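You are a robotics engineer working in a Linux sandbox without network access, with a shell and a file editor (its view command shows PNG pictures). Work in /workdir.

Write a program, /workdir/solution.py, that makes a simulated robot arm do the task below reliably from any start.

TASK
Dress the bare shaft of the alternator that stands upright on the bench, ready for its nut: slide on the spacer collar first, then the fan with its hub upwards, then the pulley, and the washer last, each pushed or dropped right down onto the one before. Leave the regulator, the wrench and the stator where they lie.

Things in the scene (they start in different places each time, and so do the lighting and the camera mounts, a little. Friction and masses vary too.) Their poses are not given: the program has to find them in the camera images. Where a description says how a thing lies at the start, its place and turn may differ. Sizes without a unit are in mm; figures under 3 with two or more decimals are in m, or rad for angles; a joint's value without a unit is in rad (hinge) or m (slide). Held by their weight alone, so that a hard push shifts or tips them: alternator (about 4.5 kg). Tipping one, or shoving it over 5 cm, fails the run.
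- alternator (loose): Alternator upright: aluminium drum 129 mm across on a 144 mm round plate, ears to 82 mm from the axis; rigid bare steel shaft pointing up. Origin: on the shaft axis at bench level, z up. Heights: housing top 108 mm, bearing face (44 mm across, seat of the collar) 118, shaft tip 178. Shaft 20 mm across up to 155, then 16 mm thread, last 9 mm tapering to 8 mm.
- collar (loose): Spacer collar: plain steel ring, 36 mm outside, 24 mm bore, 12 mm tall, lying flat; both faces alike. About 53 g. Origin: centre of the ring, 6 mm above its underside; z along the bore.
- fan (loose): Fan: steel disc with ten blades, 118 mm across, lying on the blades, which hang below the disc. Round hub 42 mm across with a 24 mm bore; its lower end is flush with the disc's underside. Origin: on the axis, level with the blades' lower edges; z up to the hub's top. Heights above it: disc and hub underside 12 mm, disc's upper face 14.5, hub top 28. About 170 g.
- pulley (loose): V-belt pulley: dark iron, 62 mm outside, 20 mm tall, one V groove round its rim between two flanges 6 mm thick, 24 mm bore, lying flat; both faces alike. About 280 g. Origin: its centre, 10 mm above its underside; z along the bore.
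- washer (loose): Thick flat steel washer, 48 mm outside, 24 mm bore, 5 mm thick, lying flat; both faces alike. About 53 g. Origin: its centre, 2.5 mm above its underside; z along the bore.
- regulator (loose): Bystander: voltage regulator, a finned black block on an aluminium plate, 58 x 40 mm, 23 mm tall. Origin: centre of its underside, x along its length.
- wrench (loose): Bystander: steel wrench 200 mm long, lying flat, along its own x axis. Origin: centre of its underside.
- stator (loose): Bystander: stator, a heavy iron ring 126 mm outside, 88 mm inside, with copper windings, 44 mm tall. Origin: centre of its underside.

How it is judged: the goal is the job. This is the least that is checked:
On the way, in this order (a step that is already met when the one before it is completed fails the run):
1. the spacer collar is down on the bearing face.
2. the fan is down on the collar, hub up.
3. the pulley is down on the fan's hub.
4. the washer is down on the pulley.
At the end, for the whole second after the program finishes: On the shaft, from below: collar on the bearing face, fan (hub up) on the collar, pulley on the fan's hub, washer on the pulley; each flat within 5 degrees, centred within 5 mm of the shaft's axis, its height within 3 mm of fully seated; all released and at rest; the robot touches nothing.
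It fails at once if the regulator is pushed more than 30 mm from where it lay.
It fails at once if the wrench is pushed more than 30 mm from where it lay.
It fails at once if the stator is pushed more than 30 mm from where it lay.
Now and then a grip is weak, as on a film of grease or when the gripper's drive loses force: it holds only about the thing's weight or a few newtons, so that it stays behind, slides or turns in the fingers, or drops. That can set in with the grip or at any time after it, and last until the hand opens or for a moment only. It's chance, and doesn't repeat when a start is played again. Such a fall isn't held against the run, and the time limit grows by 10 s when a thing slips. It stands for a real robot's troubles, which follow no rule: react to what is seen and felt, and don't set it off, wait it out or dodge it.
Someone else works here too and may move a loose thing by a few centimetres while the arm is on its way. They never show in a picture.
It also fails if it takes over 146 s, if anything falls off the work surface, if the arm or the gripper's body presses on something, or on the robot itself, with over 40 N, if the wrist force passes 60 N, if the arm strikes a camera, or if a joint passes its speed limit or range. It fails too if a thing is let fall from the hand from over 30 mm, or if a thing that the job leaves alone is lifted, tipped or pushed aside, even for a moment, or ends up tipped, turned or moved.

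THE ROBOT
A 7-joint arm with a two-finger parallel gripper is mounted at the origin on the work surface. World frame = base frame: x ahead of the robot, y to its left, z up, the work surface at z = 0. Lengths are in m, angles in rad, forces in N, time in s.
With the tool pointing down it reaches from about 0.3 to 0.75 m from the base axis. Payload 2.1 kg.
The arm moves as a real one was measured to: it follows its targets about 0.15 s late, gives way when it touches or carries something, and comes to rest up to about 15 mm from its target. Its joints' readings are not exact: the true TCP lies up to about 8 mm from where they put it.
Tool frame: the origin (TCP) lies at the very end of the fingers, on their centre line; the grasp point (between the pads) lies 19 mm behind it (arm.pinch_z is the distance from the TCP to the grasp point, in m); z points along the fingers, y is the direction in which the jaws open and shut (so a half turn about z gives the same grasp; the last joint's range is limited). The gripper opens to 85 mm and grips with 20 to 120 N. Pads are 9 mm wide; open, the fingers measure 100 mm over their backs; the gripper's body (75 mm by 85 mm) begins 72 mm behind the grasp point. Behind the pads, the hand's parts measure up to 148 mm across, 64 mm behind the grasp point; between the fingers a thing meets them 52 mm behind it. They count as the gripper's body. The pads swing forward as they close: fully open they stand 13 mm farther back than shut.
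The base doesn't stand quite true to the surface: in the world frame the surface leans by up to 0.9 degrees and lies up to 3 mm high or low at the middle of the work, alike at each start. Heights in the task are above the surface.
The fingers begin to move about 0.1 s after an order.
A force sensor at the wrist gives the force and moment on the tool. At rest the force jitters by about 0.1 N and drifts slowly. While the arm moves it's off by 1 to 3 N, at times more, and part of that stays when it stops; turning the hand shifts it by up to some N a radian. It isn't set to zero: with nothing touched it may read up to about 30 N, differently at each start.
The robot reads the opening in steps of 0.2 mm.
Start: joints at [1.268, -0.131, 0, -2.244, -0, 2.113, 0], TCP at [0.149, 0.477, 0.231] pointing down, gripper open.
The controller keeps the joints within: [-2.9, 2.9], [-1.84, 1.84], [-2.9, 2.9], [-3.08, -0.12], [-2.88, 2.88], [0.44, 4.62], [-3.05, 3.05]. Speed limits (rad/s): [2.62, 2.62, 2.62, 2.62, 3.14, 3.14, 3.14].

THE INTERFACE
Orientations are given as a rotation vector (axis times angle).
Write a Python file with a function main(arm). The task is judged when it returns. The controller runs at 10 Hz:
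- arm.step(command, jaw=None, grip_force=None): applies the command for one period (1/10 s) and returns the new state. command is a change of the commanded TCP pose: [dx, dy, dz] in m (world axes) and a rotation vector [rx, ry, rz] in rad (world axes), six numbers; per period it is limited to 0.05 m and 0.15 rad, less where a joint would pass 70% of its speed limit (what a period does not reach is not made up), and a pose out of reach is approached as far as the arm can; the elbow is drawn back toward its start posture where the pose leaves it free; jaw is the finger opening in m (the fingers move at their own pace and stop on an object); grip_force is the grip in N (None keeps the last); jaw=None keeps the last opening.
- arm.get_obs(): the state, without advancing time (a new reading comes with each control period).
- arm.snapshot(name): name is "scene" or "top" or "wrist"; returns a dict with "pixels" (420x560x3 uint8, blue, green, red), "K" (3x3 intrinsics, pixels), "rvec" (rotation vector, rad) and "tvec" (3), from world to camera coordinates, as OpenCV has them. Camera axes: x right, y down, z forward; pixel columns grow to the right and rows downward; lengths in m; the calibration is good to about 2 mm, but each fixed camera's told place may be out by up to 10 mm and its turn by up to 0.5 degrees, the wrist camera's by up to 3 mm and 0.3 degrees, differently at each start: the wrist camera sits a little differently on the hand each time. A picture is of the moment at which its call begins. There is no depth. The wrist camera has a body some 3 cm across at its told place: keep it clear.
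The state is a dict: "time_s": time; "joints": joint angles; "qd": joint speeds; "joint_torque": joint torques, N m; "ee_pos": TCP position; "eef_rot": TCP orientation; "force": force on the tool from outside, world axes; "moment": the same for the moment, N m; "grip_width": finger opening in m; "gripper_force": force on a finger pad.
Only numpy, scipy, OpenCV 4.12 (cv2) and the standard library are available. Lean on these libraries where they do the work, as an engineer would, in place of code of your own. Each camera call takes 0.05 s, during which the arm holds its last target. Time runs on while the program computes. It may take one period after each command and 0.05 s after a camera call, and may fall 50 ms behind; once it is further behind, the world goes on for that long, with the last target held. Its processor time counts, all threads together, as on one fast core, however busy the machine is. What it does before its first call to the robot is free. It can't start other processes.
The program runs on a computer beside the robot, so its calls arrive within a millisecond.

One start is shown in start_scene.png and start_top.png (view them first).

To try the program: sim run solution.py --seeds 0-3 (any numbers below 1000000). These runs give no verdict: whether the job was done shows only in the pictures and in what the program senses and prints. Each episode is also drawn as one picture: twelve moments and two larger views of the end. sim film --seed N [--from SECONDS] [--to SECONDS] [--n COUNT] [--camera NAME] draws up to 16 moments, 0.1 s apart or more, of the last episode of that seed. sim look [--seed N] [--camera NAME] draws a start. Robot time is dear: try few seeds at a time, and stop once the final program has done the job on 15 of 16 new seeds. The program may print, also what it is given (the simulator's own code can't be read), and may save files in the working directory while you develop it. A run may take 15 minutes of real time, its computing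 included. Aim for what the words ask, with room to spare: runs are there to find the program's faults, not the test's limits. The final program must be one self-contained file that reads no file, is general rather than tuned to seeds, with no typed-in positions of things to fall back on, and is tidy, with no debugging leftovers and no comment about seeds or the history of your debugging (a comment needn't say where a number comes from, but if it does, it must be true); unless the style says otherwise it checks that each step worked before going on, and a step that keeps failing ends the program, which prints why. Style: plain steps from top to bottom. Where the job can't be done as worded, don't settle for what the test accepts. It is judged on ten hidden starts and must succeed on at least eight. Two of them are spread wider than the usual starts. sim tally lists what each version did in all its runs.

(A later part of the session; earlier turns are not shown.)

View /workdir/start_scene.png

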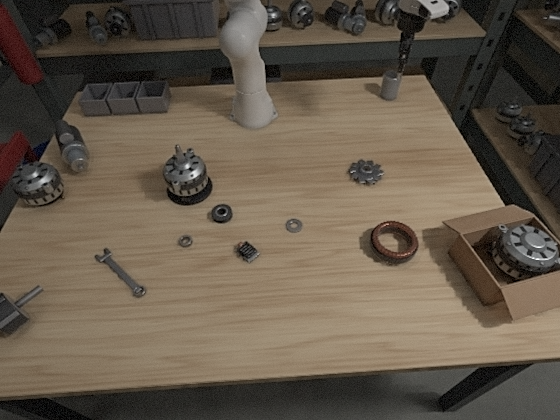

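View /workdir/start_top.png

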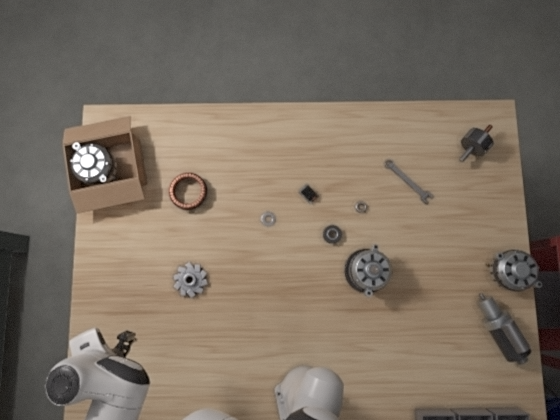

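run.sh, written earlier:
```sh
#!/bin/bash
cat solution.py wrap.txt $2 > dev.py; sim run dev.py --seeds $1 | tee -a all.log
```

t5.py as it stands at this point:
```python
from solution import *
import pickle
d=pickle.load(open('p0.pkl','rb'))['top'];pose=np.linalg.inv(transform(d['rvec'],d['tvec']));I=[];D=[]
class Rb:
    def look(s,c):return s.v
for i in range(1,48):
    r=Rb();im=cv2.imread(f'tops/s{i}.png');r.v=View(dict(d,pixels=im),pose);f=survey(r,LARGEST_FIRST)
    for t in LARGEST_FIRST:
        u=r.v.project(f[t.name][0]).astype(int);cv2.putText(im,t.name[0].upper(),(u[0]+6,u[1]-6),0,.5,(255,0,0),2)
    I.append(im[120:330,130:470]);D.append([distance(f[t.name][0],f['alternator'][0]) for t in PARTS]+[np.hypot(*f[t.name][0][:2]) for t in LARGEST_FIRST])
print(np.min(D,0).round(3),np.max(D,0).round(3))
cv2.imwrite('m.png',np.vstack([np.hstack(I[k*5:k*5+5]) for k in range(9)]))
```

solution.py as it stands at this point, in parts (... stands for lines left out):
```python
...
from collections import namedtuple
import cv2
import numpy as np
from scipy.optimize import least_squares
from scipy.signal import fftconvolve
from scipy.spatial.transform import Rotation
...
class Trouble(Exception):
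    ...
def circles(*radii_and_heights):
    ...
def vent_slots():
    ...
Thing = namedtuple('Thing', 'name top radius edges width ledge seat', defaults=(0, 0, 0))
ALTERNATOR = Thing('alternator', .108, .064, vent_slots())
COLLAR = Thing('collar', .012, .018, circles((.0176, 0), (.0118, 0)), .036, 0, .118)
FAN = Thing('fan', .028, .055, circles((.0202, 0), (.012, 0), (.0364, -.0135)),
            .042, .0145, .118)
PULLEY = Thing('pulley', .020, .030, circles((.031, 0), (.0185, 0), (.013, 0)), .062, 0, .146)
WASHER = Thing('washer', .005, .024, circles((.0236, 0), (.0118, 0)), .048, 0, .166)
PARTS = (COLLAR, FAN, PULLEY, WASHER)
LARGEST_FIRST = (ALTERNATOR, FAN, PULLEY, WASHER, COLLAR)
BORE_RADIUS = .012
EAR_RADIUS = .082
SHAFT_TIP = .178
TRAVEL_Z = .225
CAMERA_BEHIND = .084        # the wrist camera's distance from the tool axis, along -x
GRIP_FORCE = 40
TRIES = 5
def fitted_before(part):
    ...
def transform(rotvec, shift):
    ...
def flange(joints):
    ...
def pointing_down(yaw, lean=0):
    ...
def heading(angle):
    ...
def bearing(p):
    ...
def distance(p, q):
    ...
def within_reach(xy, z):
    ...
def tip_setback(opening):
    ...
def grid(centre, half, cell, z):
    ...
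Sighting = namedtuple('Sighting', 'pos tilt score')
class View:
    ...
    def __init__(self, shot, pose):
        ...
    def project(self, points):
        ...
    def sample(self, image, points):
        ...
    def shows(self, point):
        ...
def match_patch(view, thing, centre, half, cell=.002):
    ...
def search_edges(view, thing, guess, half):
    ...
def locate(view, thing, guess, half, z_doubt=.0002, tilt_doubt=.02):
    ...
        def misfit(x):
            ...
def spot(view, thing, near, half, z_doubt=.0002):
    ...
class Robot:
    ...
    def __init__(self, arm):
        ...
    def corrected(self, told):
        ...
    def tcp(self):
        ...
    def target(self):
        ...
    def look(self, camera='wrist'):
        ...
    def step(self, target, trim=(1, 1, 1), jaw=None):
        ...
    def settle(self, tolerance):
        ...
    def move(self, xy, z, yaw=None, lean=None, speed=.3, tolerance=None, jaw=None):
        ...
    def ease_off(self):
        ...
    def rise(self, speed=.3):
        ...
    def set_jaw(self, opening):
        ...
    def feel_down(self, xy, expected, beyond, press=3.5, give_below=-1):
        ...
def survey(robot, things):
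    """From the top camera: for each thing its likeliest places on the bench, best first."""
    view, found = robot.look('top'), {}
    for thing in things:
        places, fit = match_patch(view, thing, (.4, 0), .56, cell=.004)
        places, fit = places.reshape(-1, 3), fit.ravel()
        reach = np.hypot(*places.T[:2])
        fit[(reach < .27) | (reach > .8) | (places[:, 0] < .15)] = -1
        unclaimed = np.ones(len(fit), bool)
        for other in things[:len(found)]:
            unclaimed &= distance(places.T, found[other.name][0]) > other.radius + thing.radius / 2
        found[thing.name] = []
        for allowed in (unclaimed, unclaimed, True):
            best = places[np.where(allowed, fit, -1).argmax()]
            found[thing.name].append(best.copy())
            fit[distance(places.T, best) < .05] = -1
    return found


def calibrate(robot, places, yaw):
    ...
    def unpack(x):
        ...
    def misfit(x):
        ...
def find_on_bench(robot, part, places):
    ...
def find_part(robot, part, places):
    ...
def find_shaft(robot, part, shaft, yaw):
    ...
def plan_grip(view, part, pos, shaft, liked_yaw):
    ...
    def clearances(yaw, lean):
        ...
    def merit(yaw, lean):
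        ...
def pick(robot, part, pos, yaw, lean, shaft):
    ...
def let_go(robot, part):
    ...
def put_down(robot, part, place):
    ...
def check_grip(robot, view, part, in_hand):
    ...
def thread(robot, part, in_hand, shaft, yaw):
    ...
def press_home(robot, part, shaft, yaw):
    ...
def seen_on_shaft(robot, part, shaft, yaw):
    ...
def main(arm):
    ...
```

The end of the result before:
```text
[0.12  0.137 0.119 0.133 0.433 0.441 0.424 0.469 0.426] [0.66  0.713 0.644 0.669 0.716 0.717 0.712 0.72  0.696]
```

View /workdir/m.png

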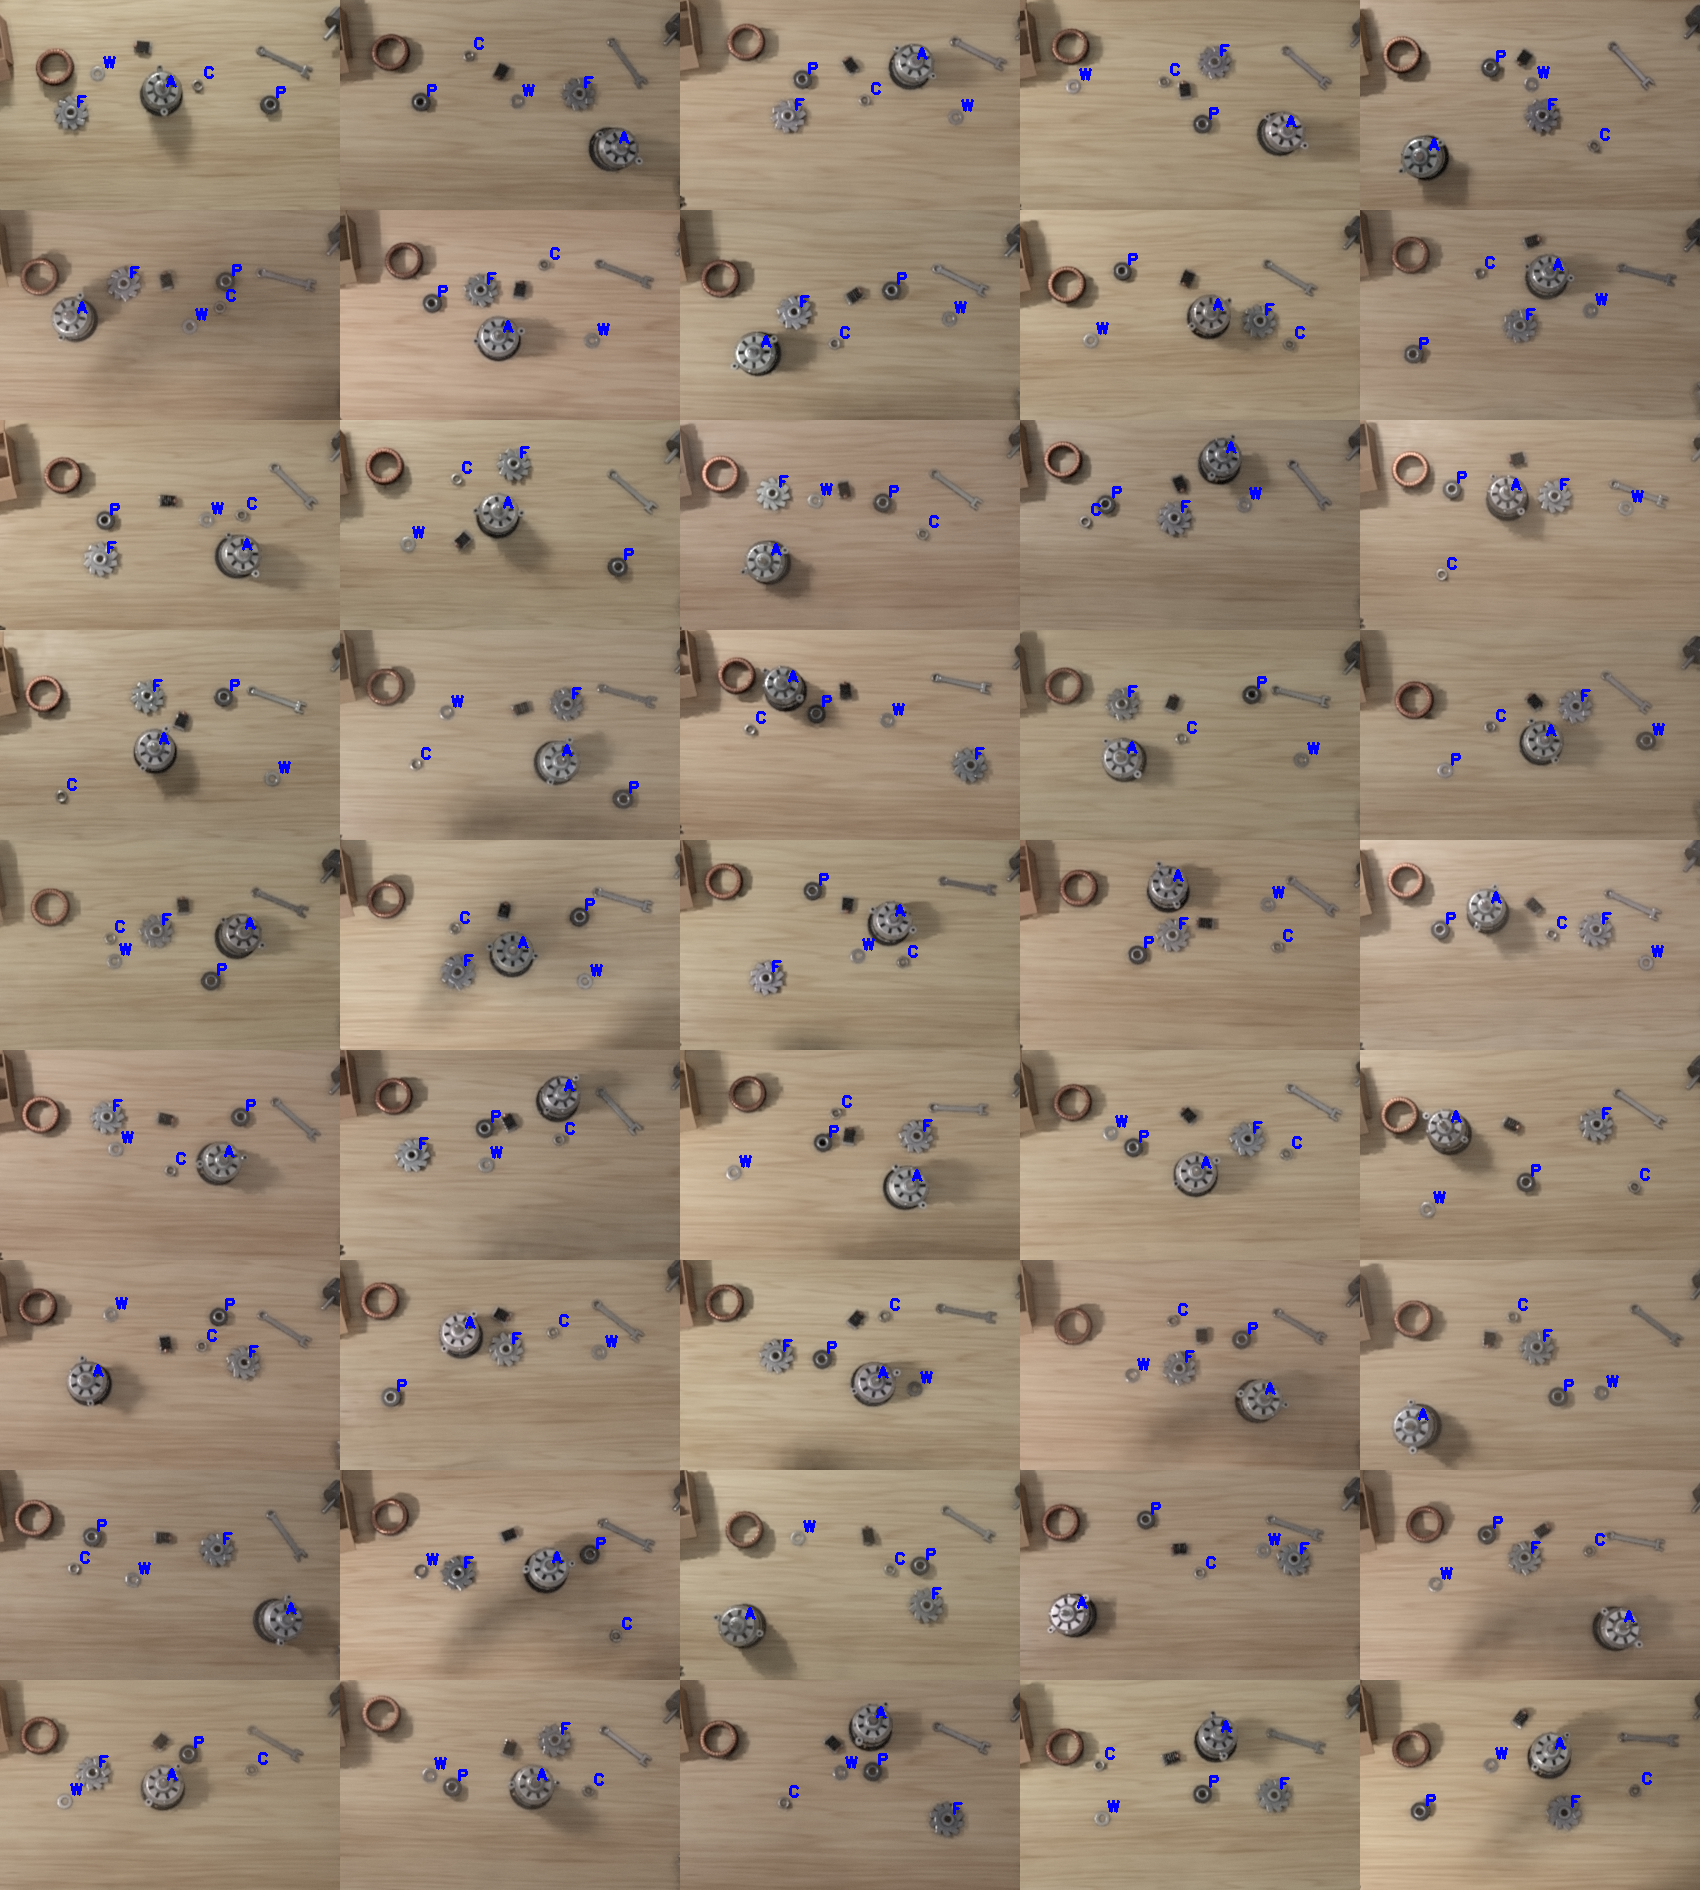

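```bash
cd /workdir; python3 - <<'E'
s=open('solution.py').read()
a="""        places, fit = places.reshape(-1, 3), fit.ravel()
"""
assert s.count(a)==1
s=s.replace(a,"""        if thing is PULLEY:                 # from so far off, only its darkness tells it from the washer
            light = cv2.blur(view.sample(view.light, places), (11, 11))
            fit -= .5 * np.clip(light / np.median(light), .6, 1)
"""+a)
open('solution.py','w').write(s)
E
cat >> t5.py <<'E'
for i in range(1,48):
    r=Rb();im=cv2.imread(f'tops/s{i}.png');v=r.v=View(dict(d,pixels=im),pose);f=survey(r,LARGEST_FIRST)
    print(i,[ (n,round(float(cv2.blur(v.sample(v.light,grid(f[n][0],.024,.004,.01)),(11,11))[6,6]/np.median(v.light[120:320,130:460])),2)) for n in('pulley','washer')], [round(float(match_patch(v,t,f[n][0],.004)[1].max()),2) for n in('washer','collar') for t in(WASHER,COLLAR)])
E
python3 t5.py; ./run.sh 2,18,20,33 
```

```text
[0.12  0.137 0.119 0.133 0.433 0.441 0.424 0.469 0.426] [0.66  0.713 0.644 0.669 0.716 0.717 0.712 0.72  0.696]
1 [('pulley', 0.53), ('washer', 0.97)] [0.83, 0.08, 0.52, 0.74]
2 [('pulley', 0.54), ('washer', 0.81)] [0.78, 0.54, 0.48, 0.68]
3 [('pulley', 0.62), ('washer', 0.8)] [0.83, 0.48, 0.56, 0.71]
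4 [('pulley', 0.56), ('washer', 0.99)] [0.83, 0.2, 0.55, 0.71]
5 [('pulley', 0.61), ('washer', 0.85)] [0.81, 0.28, 0.54, 0.74]
6 [('pulley', 0.61), ('washer', 0.86)] [0.84, 0.32, 0.41, 0.7]
7 [('pulley', 0.59), ('washer', 0.79)] [0.82, 0.49, 0.57, 0.64]
8 [('pulley', 0.59), ('washer', 0.82)] [0.85, 0.17, 0.63, 0.72]
9 [('pulley', 0.58), ('washer', 0.96)] [0.85, 0.38, 0.31, 0.63]
10 [('pulley', 0.69), ('washer', 0.82)] [0.82, 0.27, 0.45, 0.69]
11 [('pulley', 0.64), ('washer', 0.89)] [0.83, 0.39, 0.5, 0.76]
12 [('pulley', 0.54), ('washer', 0.98)] [0.86, 0.16, 0.59, 0.73]
13 [('pulley', 0.64), ('washer', 1.0)] [0.85, 0.19, 0.57, 0.72]
14 [('pulley', 0.66), ('washer', 0.83)] [0.84, 0.18, 0.67, 0.64]
15 [('pulley', 0.82), ('washer', 0.92)] [0.82, 0.39, 0.52, 0.8]
16 [('pulley', 0.58), ('washer', 0.79)] [0.87, 0.52, 0.43, 0.74]
17 [('pulley', 0.57), ('washer', 0.92)] [0.77, 0.5, 0.57, 0.69]
18 [('pulley', 0.41), ('washer', 0.82)] [0.84, 0.33, 0.64, 0.61]
19 [('pulley', 0.48), ('washer', 0.75)] [0.8, 0.61, 0.51, 0.67]
20 [('pulley', 0.64), ('washer', 1.04)] [0.85, -0.27, 0.56, 0.74]
21 [('pulley', 0.56), ('washer', 0.91)] [0.79, 0.44, 0.45, 0.68]
22 [('pulley', 0.49), ('washer', 0.88)] [0.84, -0.37, 0.51, 0.72]
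23 [('pulley', 0.57), ('washer', 0.88)] [0.81, 0.17, 0.53, 0.69]
24 [('pulley', 0.63), ('washer', 0.82)] [0.81, 0.45, 0.5, 0.72]
25 [('pulley', 0.79), ('washer', 0.83)] [0.82, 0.69, 0.59, 0.72]
26 [('pulley', 0.58), ('washer', 0.96)] [0.85, 0.25, 0.57, 0.72]
27 [('pulley', 0.61), ('washer', 0.96)] [0.85, 0.01, 0.59, 0.7]
28 [('pulley', 0.56), ('washer', 1.04)] [0.83, 0.12, 0.46, 0.72]
29 [('pulley', 0.61), ('washer', 0.95)] [0.84, 0.05, 0.58, 0.7]
30 [('pulley', 0.63), ('washer', 0.97)] [0.84, 0.38, 0.56, 0.73]
31 [('pulley', 0.57), ('washer', 0.93)] [0.8, 0.43, 0.47, 0.75]
32 [('pulley', 0.77), ('washer', 0.83)] [0.8, 0.51, 0.44, 0.68]
33 [('pulley', 0.57), ('washer', 0.55)] [0.76, 0.65, 0.48, 0.66]
34 [('pulley', 0.61), ('washer', 0.93)] [0.72, 0.58, 0.37, 0.62]
35 [('pulley', 0.63), ('washer', 0.78)] [0.76, 0.52, 0.5, 0.7]
36 [('pulley', 0.72), ('washer', 0.94)] [0.84, -0.05, 0.66, 0.68]
37 [('pulley', 0.44), ('washer', 0.83)] [0.73, 0.59, 0.55, 0.78]
38 [('pulley', 0.59), ('washer', 0.99)] [0.81, 0.4, 0.47, 0.69]
39 [('pulley', 0.61), ('washer', 0.85)] [0.84, 0.32, 0.55, 0.73]
40 [('pulley', 0.62), ('washer', 1.0)] [0.76, 0.48, 0.36, 0.63]
41 [('pulley', 0.6), ('washer', 1.08)] [0.83, -0.0, 0.31, 0.55]
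42 [('pulley', 0.68), ('washer', 0.95)] [0.78, 0.45, 0.49, 0.7]
43 [('pulley', 0.54), ('washer', 0.83)] [0.83, 0.36, 0.58, 0.74]
44 [('pulley', 0.55), ('washer', 0.98)] [0.87, 0.41, 0.57, 0.74]
45 [('pulley', 0.63), ('washer', 0.86)] [0.8, 0.47, 0.4, 0.65]
46 [('pulley', 0.57), ('washer', 0.65)] [0.85, 0.21, 0.53, 0.71]
47 [('pulley', 0.59), ('washer', 0.85)] [0.84, 0.35, 0.59, 0.73]
seed 2: ran (92.37 s, 0.07 s of it while the program computed)
  peaks (forces smoothed over 0.04 s; joint_speed as a share of its limit): {'wrist_N': 18.75, 'joint_speed': 0.36}; upsets: ['collar was moved 19 mm at 15.6 s']
  printed:
    REC 0.5713
       spot alternator 0.81 [ 0.37   -0.3628  0.1113]
       spot alternator 0.75 [ 0.3712 -0.3567  0.1121]
       spot alternator 0.76 [ 0.3763 -0.3563  0.1125]
       spot alternator 0.91 [ 0.3751 -0.3615  0.1069]
       spot fan 0.88 -0.02 0.51 [ 0.5474 -0.2586  0.0361]
       spot alternator 0.78 [ 0.3782 -0.3527  0.1129]
       cal 6 [-0.   -0.15 -0.02 -0.35  1.37 -0.45  0.54  0.1  -0.06 -0.  ] [ 0.7 -2.8 -0.5] [0.03 0.06] -1.0 rms 0.17 3.1
    collar 11.6
       spot collar 0.88 0.53 0.88 [0.679  0.1285 0.012 ]
       plan 1.2 0 [0.084 0.43  0.437]
       spot collar 0.78 0.59 0.92 [0.6957 0.1189 0.012 ]
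    collar: it has been moved.
       at 17.2 [0.679 0.128 0.042 1.387 0.   ]
    collar 18.7
       spot collar 0.89 0.57 0.84 [0.6956 0.1193 0.012 ]
       plan 1.2 0 [0.081 0.431 0.439]
       spot collar 0.81 0.59 0.93 [0.6958 0.1189 0.012 ]
       touch -0.0027 err 0.1 [-1.2 -0.2  6. ] [0.0012 0.0002 0.0027]
       grip -0.0028 43
       shaft 0.86 [0.  0.1]
       in hand [ -0.1   0.3 -12.8] [  0.    0.  -12.8] 2.5 0.82
       touch 0.1182 err 1.0 [-1.8  1.8  5.2] [ 0.0001 -0.0001  0.0026]
       placed [-0.5  3.2] 0.53
    The collar is down on its seat.
    fan 36.0
       spot fan 0.85 -0.01 0.57 [ 0.5559 -0.2413  0.028 ]
       plan 1.2 0 [1.    0.082 0.081]
       spot fan 0.81 0.03 0.61 [ 0.5558 -0.2411  0.0281]
       touch 0.0116 err 1.0 [-0.9  0.3  3.7] [ 0.0007 -0.0007  0.0052]
       grip -0.0028 45
       shaft 0.88 [-0.   0.1]
       in hand [ -0.2   0.3 -15.1] [  0.    0.  -15.1] 1.2 0.51
       touch 0.132 err 1.1 [-1.   0.5  5.9] [ 0.0003 -0.0009  0.0068]
       placed [ 1.6 -1.1] 0.5
    The fan is down on its seat.
    pulley 53.6
       spot pulley 0.98 0.3 0.88 [0.5185 0.2827 0.02  ]
       plan 1.2 0 [0.092 0.512 0.515]
       spot pulley 0.97 0.33 0.89 [0.5191 0.2819 0.02  ]
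       touch -0.0106 err -1.6 [-3.  -1.8  5.5] [0.0001 0.0001 0.003 ]
       grip -0.0035 45
       shaft 0.53 [ 1.7 -0.8]
       in hand [  0.5   0.4 -24.9] [  0.    0.  -24.9] 5.6 0.8
       touch 0.1421 err 1.0 [-0.9  0.7  6.3] [ 0.0005 -0.0005  0.0073]
       placed [ 1.1 -0.7] 0.73
    The pulley is down on its seat.
    washer 73.6
       spot washer 0.97 0.6 0.83 [ 0.5283 -0.039   0.005 ]
       plan 1.2 0 [0.069 0.222 0.2  ]
       spot washer 0.95 0.52 0.94 [ 0.5283 -0.0393  0.005 ]
       touch -0.0055 err -0.3 [-3.4  0.2  5.6] [0.0007 0.     0.0033]
       grip -0.0034 42
       shaft 0.79 [ 0.9 -0.4]
       in hand [-0.6  0.8 -7.3] [ 0.   0.  -7.3] 3.5 0.84
       touch 0.1647 err 1.1 [-1.   0.9  5.9] [ 0.0004 -0.0002  0.0065]
       placed [0.5 1.7] 0.94
    The washer is down on its seat.
seed 18: ran (95.23 s, 0.43 s of it while the program computed)
  peaks (forces smoothed over 0.04 s; joint_speed as a share of its limit): {'wrist_N': 18.16, 'joint_speed': 0.4}; upsets: ['collar was moved 35 mm at 13.4 s']
  printed:
    REC 8.3166
       spot alternator 0.83 [0.6495 0.2219 0.111 ]
       spot pulley 0.98 0.41 0.89 [0.5749 0.1117 0.0207]
       spot collar 0.92 0.62 0.79 [0.514  0.3343 0.0002]
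       spot alternator 0.75 [0.6474 0.2246 0.1127]
       spot alternator 0.67 [0.6484 0.2223 0.1136]
       spot pulley 0.98 0.25 0.92 [0.5751 0.1124 0.0206]
       spot collar 0.83 0.59 0.92 [0.5141 0.332  0.0075]
       spot alternator 0.82 [0.6531 0.2173 0.1116]
       spot pulley 0.98 0.45 0.86 [0.5781 0.1078 0.0249]
       spot washer 0.98 0.65 0.83 [ 0.5678 -0.1335  0.0075]
       spot collar 0.88 0.64 0.85 [0.5198 0.3287 0.0029]
       spot alternator 0.72 [0.6448 0.2182 0.1116]
       spot pulley 0.86 0.31 0.86 [0.5708 0.107  0.0195]
       cal 12 [ 0.    0.15  0.01 -0.15  1.41 -0.69  0.23  0.02 -0.01 -0.01] [ 0.7 -2.5 -0.8] [0.06 0.3 ] 0.5 rms 0.28 2.0
    collar 10.9
       spot collar 0.87 0.61 0.88 [0.5025 0.3403 0.012 ]
       plan -1.2 0 [0.092 0.055 0.199]
       spot collar 0.67 0.48 0.68 [0.5326 0.3576 0.012 ]
    collar: it has been moved.
       at 15.2 [ 0.503  0.34   0.042 -0.605  0.   ]
    collar 16.7
       spot collar 0.85 0.62 0.89 [0.5328 0.3572 0.012 ]
       plan -1.2 0 [0.058 0.04  0.185]
       spot collar 0.76 0.55 0.94 [0.5327 0.3574 0.012 ]
       touch -0.0052 err -2.4 [-1.8 -0.7  3.9] [0.0007 0.0002 0.0026]
       grip -0.0033 41
       shaft 0.87 [-0.2  0.2]
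       in hand [ -0.6   0.  -12.8] [  0.    0.  -12.7] 2.5 0.73
       touch 0.1154 err -1.9 [-1.4 -0.8  6.8] [-0.0001 -0.0001  0.0022]
       placed [-0.5  0.2] 0.63
    The collar is down on its seat.
    fan 33.5
       spot fan 0.91 -0.21 0.65 [ 0.4032 -0.3837  0.028 ]
       plan -1.2 0 [1.    0.535 0.511]
       spot fan 0.84 -0.17 0.65 [ 0.4036 -0.384   0.0281]
       touch 0.0113 err 0.8 [-1.   0.8  3.8] [ 0.0004 -0.0007  0.0037]
       grip -0.0028 43
       shaft 0.82 [0.3 0.1]
       in hand [ -0.6  -0.2 -15.1] [  0.    0.  -14.9] 2.1 0.49
       touch 0.1293 err -1.8 [-0.9 -0.1  5.5] [0.0006 0.0002 0.0071]
       placed [0.5 0.9] 0.56
    The fan is down on its seat.
    pulley 54.5
       spot pulley 0.98 0.34 0.91 [0.5604 0.1206 0.02  ]
       plan 0.7 0 [0.046 0.012 0.158]
       spot pulley 0.98 0.22 0.9 [0.5608 0.1212 0.02  ]
       touch -0.0108 err -1.8 [-2.8 -1.   3.7] [0.     0.0001 0.0028]
       grip -0.0035 46
       shaft 0.53 [1.3 0.9]
       in hand [ -1.   -0.3 -24.8] [  0.    0.  -24.8] 4.9 0.79
       touch 0.1393 err -1.9 [-0.6 -0.   5.2] [ 0.0003 -0.      0.0069]
       placed [1.5 2. ] 0.76
    The pulley is down on its seat.
    washer 75.9
       spot washer 0.97 0.62 0.89 [ 0.5468 -0.1164  0.005 ]
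       plan -1.2 0 [0.117 0.223 0.234]
       spot washer 0.93 0.51 0.94 [ 0.5474 -0.1161  0.005 ]
       touch -0.006 err -0.7 [-2.5  0.6  5.5] [ 0.0005 -0.      0.0028]
       grip -0.003 44
       shaft 0.69 [1.4 1.8]
       in hand [-0.4  0.  -7.3] [ 0.   0.  -7.2] 1.3 0.88
       touch 0.162 err -1.8 [-1.2 -0.   5.7] [-0.0004 -0.0002  0.0026]
       placed [-0.7  0.7] 0.91
    The washer is down on its seat.
seed 20: ran (84.18 s, 0.17 s of it while the program computed)
  peaks (forces smoothed over 0.04 s; joint_speed as a share of its limit): {'wrist_N': 16.05, 'joint_speed': 0.37}; upsets: ['collar was moved 26 mm at 6.5 s']
  printed:
    REC 16.6054
       spot alternator 0.85 [ 0.4794 -0.0697  0.1113]
       spot fan 0.92 -0.17 0.55 [ 0.6068 -0.1882  0.0295]
       spot alternator 0.87 [ 0.4776 -0.0638  0.1124]
       spot alternator 0.83 [ 0.4811 -0.0629  0.1128]
       spot collar 0.85 0.62 0.94 [0.5157 0.1247 0.0003]
       spot alternator 0.83 [ 0.4835 -0.0696  0.109 ]
       spot fan 0.92 -0.08 0.51 [ 0.6101 -0.1861  0.0329]
       spot collar 0.87 0.66 0.89 [ 0.5181  0.1164 -0.0004]
       spot alternator 0.86 [ 0.4831 -0.0603  0.1134]
       cal 9 [-0.   -0.08 -0.14 -0.06  1.45 -0.52  0.36  0.17  0.06  0.02] [ 1.1 -0.8  0.1] [ 0.33 -0.11] -2.0 rms 0.21 2.1
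    collar 11.1
       spot collar 0.87 0.59 0.9 [0.5119 0.13   0.012 ]
       plan 1.2 0 [0.108 0.069 0.051]
       spot collar 0.78 0.61 0.94 [0.5116 0.1291 0.012 ]
       touch -0.0033 err -0.5 [-3.6 -1.   7.1] [0.0008 0.0002 0.0033]
       grip -0.0033 42
       shaft 0.85 [0.2 0.3]
       in hand [  0.2  -0.8 -13. ] [  0.    0.  -12.9] 2.1 0.8
       touch 0.1168 err -0.3 [-2.5  0.6  6.6] [-0.     -0.      0.0024]
       placed [1.6 0.1] 0.58
    The collar is down on its seat.
    fan 28.8
       spot fan 0.88 -0.08 0.6 [ 0.6001 -0.1713  0.028 ]
       plan 1.9 0 [1.    0.029 0.189]
       spot fan 0.84 -0.12 0.66 [ 0.5999 -0.1723  0.028 ]
       touch 0.0109 err 0.4 [-1.2  0.1  4. ] [ 0.0006 -0.001   0.0057]
       grip -0.0019 42
       shaft 0.84 [0.  0.1]
       in hand [ -0.3  -0.2 -15.5] [  0.    0.  -15.4] 2.0 0.6
       touch 0.1305 err -0.1 [-1.5  0.4  5.8] [ 0.0008 -0.0003  0.0065]
       placed [-0.8 -0.6] 0.55
    The fan is down on its seat.
    pulley 48.5
       spot pulley 0.96 0.54 0.9 [ 0.4851 -0.4052  0.02  ]
       plan 1.2 0 [0.073 0.193 0.354]
       spot pulley 0.97 0.29 0.92 [ 0.4841 -0.4056  0.02  ]
       touch -0.0095 err -0.4 [-2.3  2.6  4.7] [ 0.0002 -0.0003  0.0029]
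       grip -0.0015 47
       shaft 0.57 [-1.   0.1]
       in hand [  1.    0.1 -25.4] [  0.    0.  -25.4] 4.5 0.81
       touch 0.1403 err -0.3 [-1.3  0.1  5.4] [ 0.0007 -0.0002  0.0067]
       placed [ 0.5 -0.1] 0.78
    The pulley is down on its seat.
    washer 66.3
       spot washer 0.98 0.68 0.88 [0.3901 0.2605 0.005 ]
       plan 1.2 0 [6.80564687e+35 2.07000000e-01 1.83000000e-01]
       spot washer 0.93 0.59 0.95 [0.3902 0.259  0.005 ]
       touch -0.0064 err -1.2 [-3.5 -1.4  8. ] [0.0012 0.0006 0.0024]
       grip -0.0032 43
       shaft 0.81 [0.3 0.1]
       in hand [ 0.3 -0.4 -7.5] [ 0.   0.  -7.4] 0.9 0.9
       touch 0.1634 err -0.1 [-1.6  0.2  5.7] [0.0002 0.     0.0064]
       placed [0.8 0.5] 0.95
    The washer is down on its seat.
seed 33: ran (82.85 s, 0.15 s of it while the program computed)
  peaks (forces smoothed over 0.04 s; joint_speed as a share of its limit): {'wrist_N': 17.55, 'joint_speed': 0.46}; upsets: ['collar was moved 18 mm at 12.4 s']
  printed:
    REC 0.8868
       spot alternator 0.85 [ 0.4396 -0.08    0.1092]
       spot washer 0.97 0.62 0.74 [ 0.4306 -0.2197  0.0085]
       spot collar 0.94 0.54 0.8 [ 0.6661 -0.1152  0.0168]
       spot alternator 0.88 [ 0.4371 -0.0747  0.11  ]
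       spot alternator 0.83 [ 0.4381 -0.0765  0.1105]
       spot pulley 0.97 0.34 0.86 [0.5155 0.0919 0.0111]
       spot washer 0.97 0.59 0.86 [ 0.4304 -0.2151  0.011 ]
       spot alternator 0.89 [ 0.4395 -0.0841  0.1067]
       spot pulley 0.98 0.45 0.86 [0.5167 0.0827 0.0089]
       spot washer 0.97 0.62 0.76 [ 0.4304 -0.2238  0.0063]
       spot alternator 0.81 [ 0.4425 -0.0771  0.1115]
       cal 10 [-0.   -0.01 -0.18  0.03  1.42 -0.48  0.15 -0.05  0.05  0.01] [1.1 1.  0.5] [ 0.16 -0.04] -0.7 rms 0.21 2.1
    collar 11.3
       spot collar 0.9 0.57 0.87 [ 0.6809 -0.1021  0.012 ]
       plan 1.2 0 [0.039 0.088 0.191]
       spot collar 0.84 0.58 0.92 [ 0.6805 -0.1022  0.012 ]
       touch -0.0003 err 2.5 [-0.7  0.6  3.7] [ 0.0014 -0.      0.0027]
       grip -0.0031 39
       shaft 0.85 [0.3 0.5]
       in hand [ -0.7  -0.5 -12.9] [  0.    0.  -12.9] 3.7 0.81
       side 0.1183 [-2.4  0.6  4.2]
       touch 0.1183 err 1.2 [-2.1  0.4  5.5] [ 0.0006 -0.0001  0.0039]
       placed [-1.9  2.4] 0.59
    The collar is down on its seat.
    fan 29.2
       spot fan 0.85 0.13 0.66 [0.5218 0.2462 0.028 ]
       plan 1.2 0 [1.    0.196 0.199]
       spot fan 0.78 0.15 0.7 [0.5221 0.2451 0.028 ]
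       touch 0.0111 err 0.5 [-1.2 -0.8  3.7] [0.0007 0.0003 0.0047]
       grip -0.0028 42
       shaft 0.83 [ 0.1 -0.2]
       in hand [ -0.3   0.  -15.3] [  0.    0.  -15.2] 3.2 0.62
       touch 0.1321 err 1.3 [-1.5  0.1  5.5] [ 0.0009 -0.0002  0.0057]
       placed [0.7 0.7] 0.62
    The fan is down on its seat.
    pulley 47.1
       spot pulley 0.97 0.3 0.92 [0.515  0.0984 0.02  ]
       plan 1.2 0 [0.098 0.059 0.057]
       spot pulley 0.97 0.32 0.93 [0.5147 0.0977 0.02  ]
       touch -0.0086 err 0.4 [-1.9 -0.5  5.5] [0.0004 0.0001 0.0026]
       grip -0.0022 45
       shaft 0.57 [0.7 0.7]
       in hand [ -0.4   0.4 -25.2] [  0.    0.  -25.2] 4.8 0.83
       touch 0.1421 err 1.3 [-1.   0.3  5.1] [ 0.0008 -0.0001  0.0061]
       placed [0.6 1.1] 0.8
    The pulley is down on its seat.
    washer 64.4
       spot washer 0.97 0.59 0.86 [ 0.426  -0.2063  0.005 ]
       plan 1.9 0 [0.061 0.017 0.163]
       spot washer 0.96 0.49 0.94 [ 0.4258 -0.2069  0.005 ]
       touch -0.0046 err 0.7 [-3.2  1.7  6.6] [ 0.0008 -0.0004  0.003 ]
       grip -0.0036 41
       shaft 0.83 [0.8 1.5]
       in hand [-0.1 -0.2 -7.4] [ 0.   0.  -7.4] 2.6 0.87
       touch 0.1651 err 1.5 [-1.1  0.5  5.2] [ 0.0006 -0.0004  0.0057]
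       placed [0.6 0.8] 0.96
    The washer is down on its seat.
seed 2 drawn, picture: /workdir/pics/film_11_2.png
seed 18 drawn, picture: /workdir/pics/film_11_18.png
seed 20 drawn, picture: /workdir/pics/film_11_20.png
seed 33 drawn, picture: /workdir/pics/film_11_33.png
4 run
```

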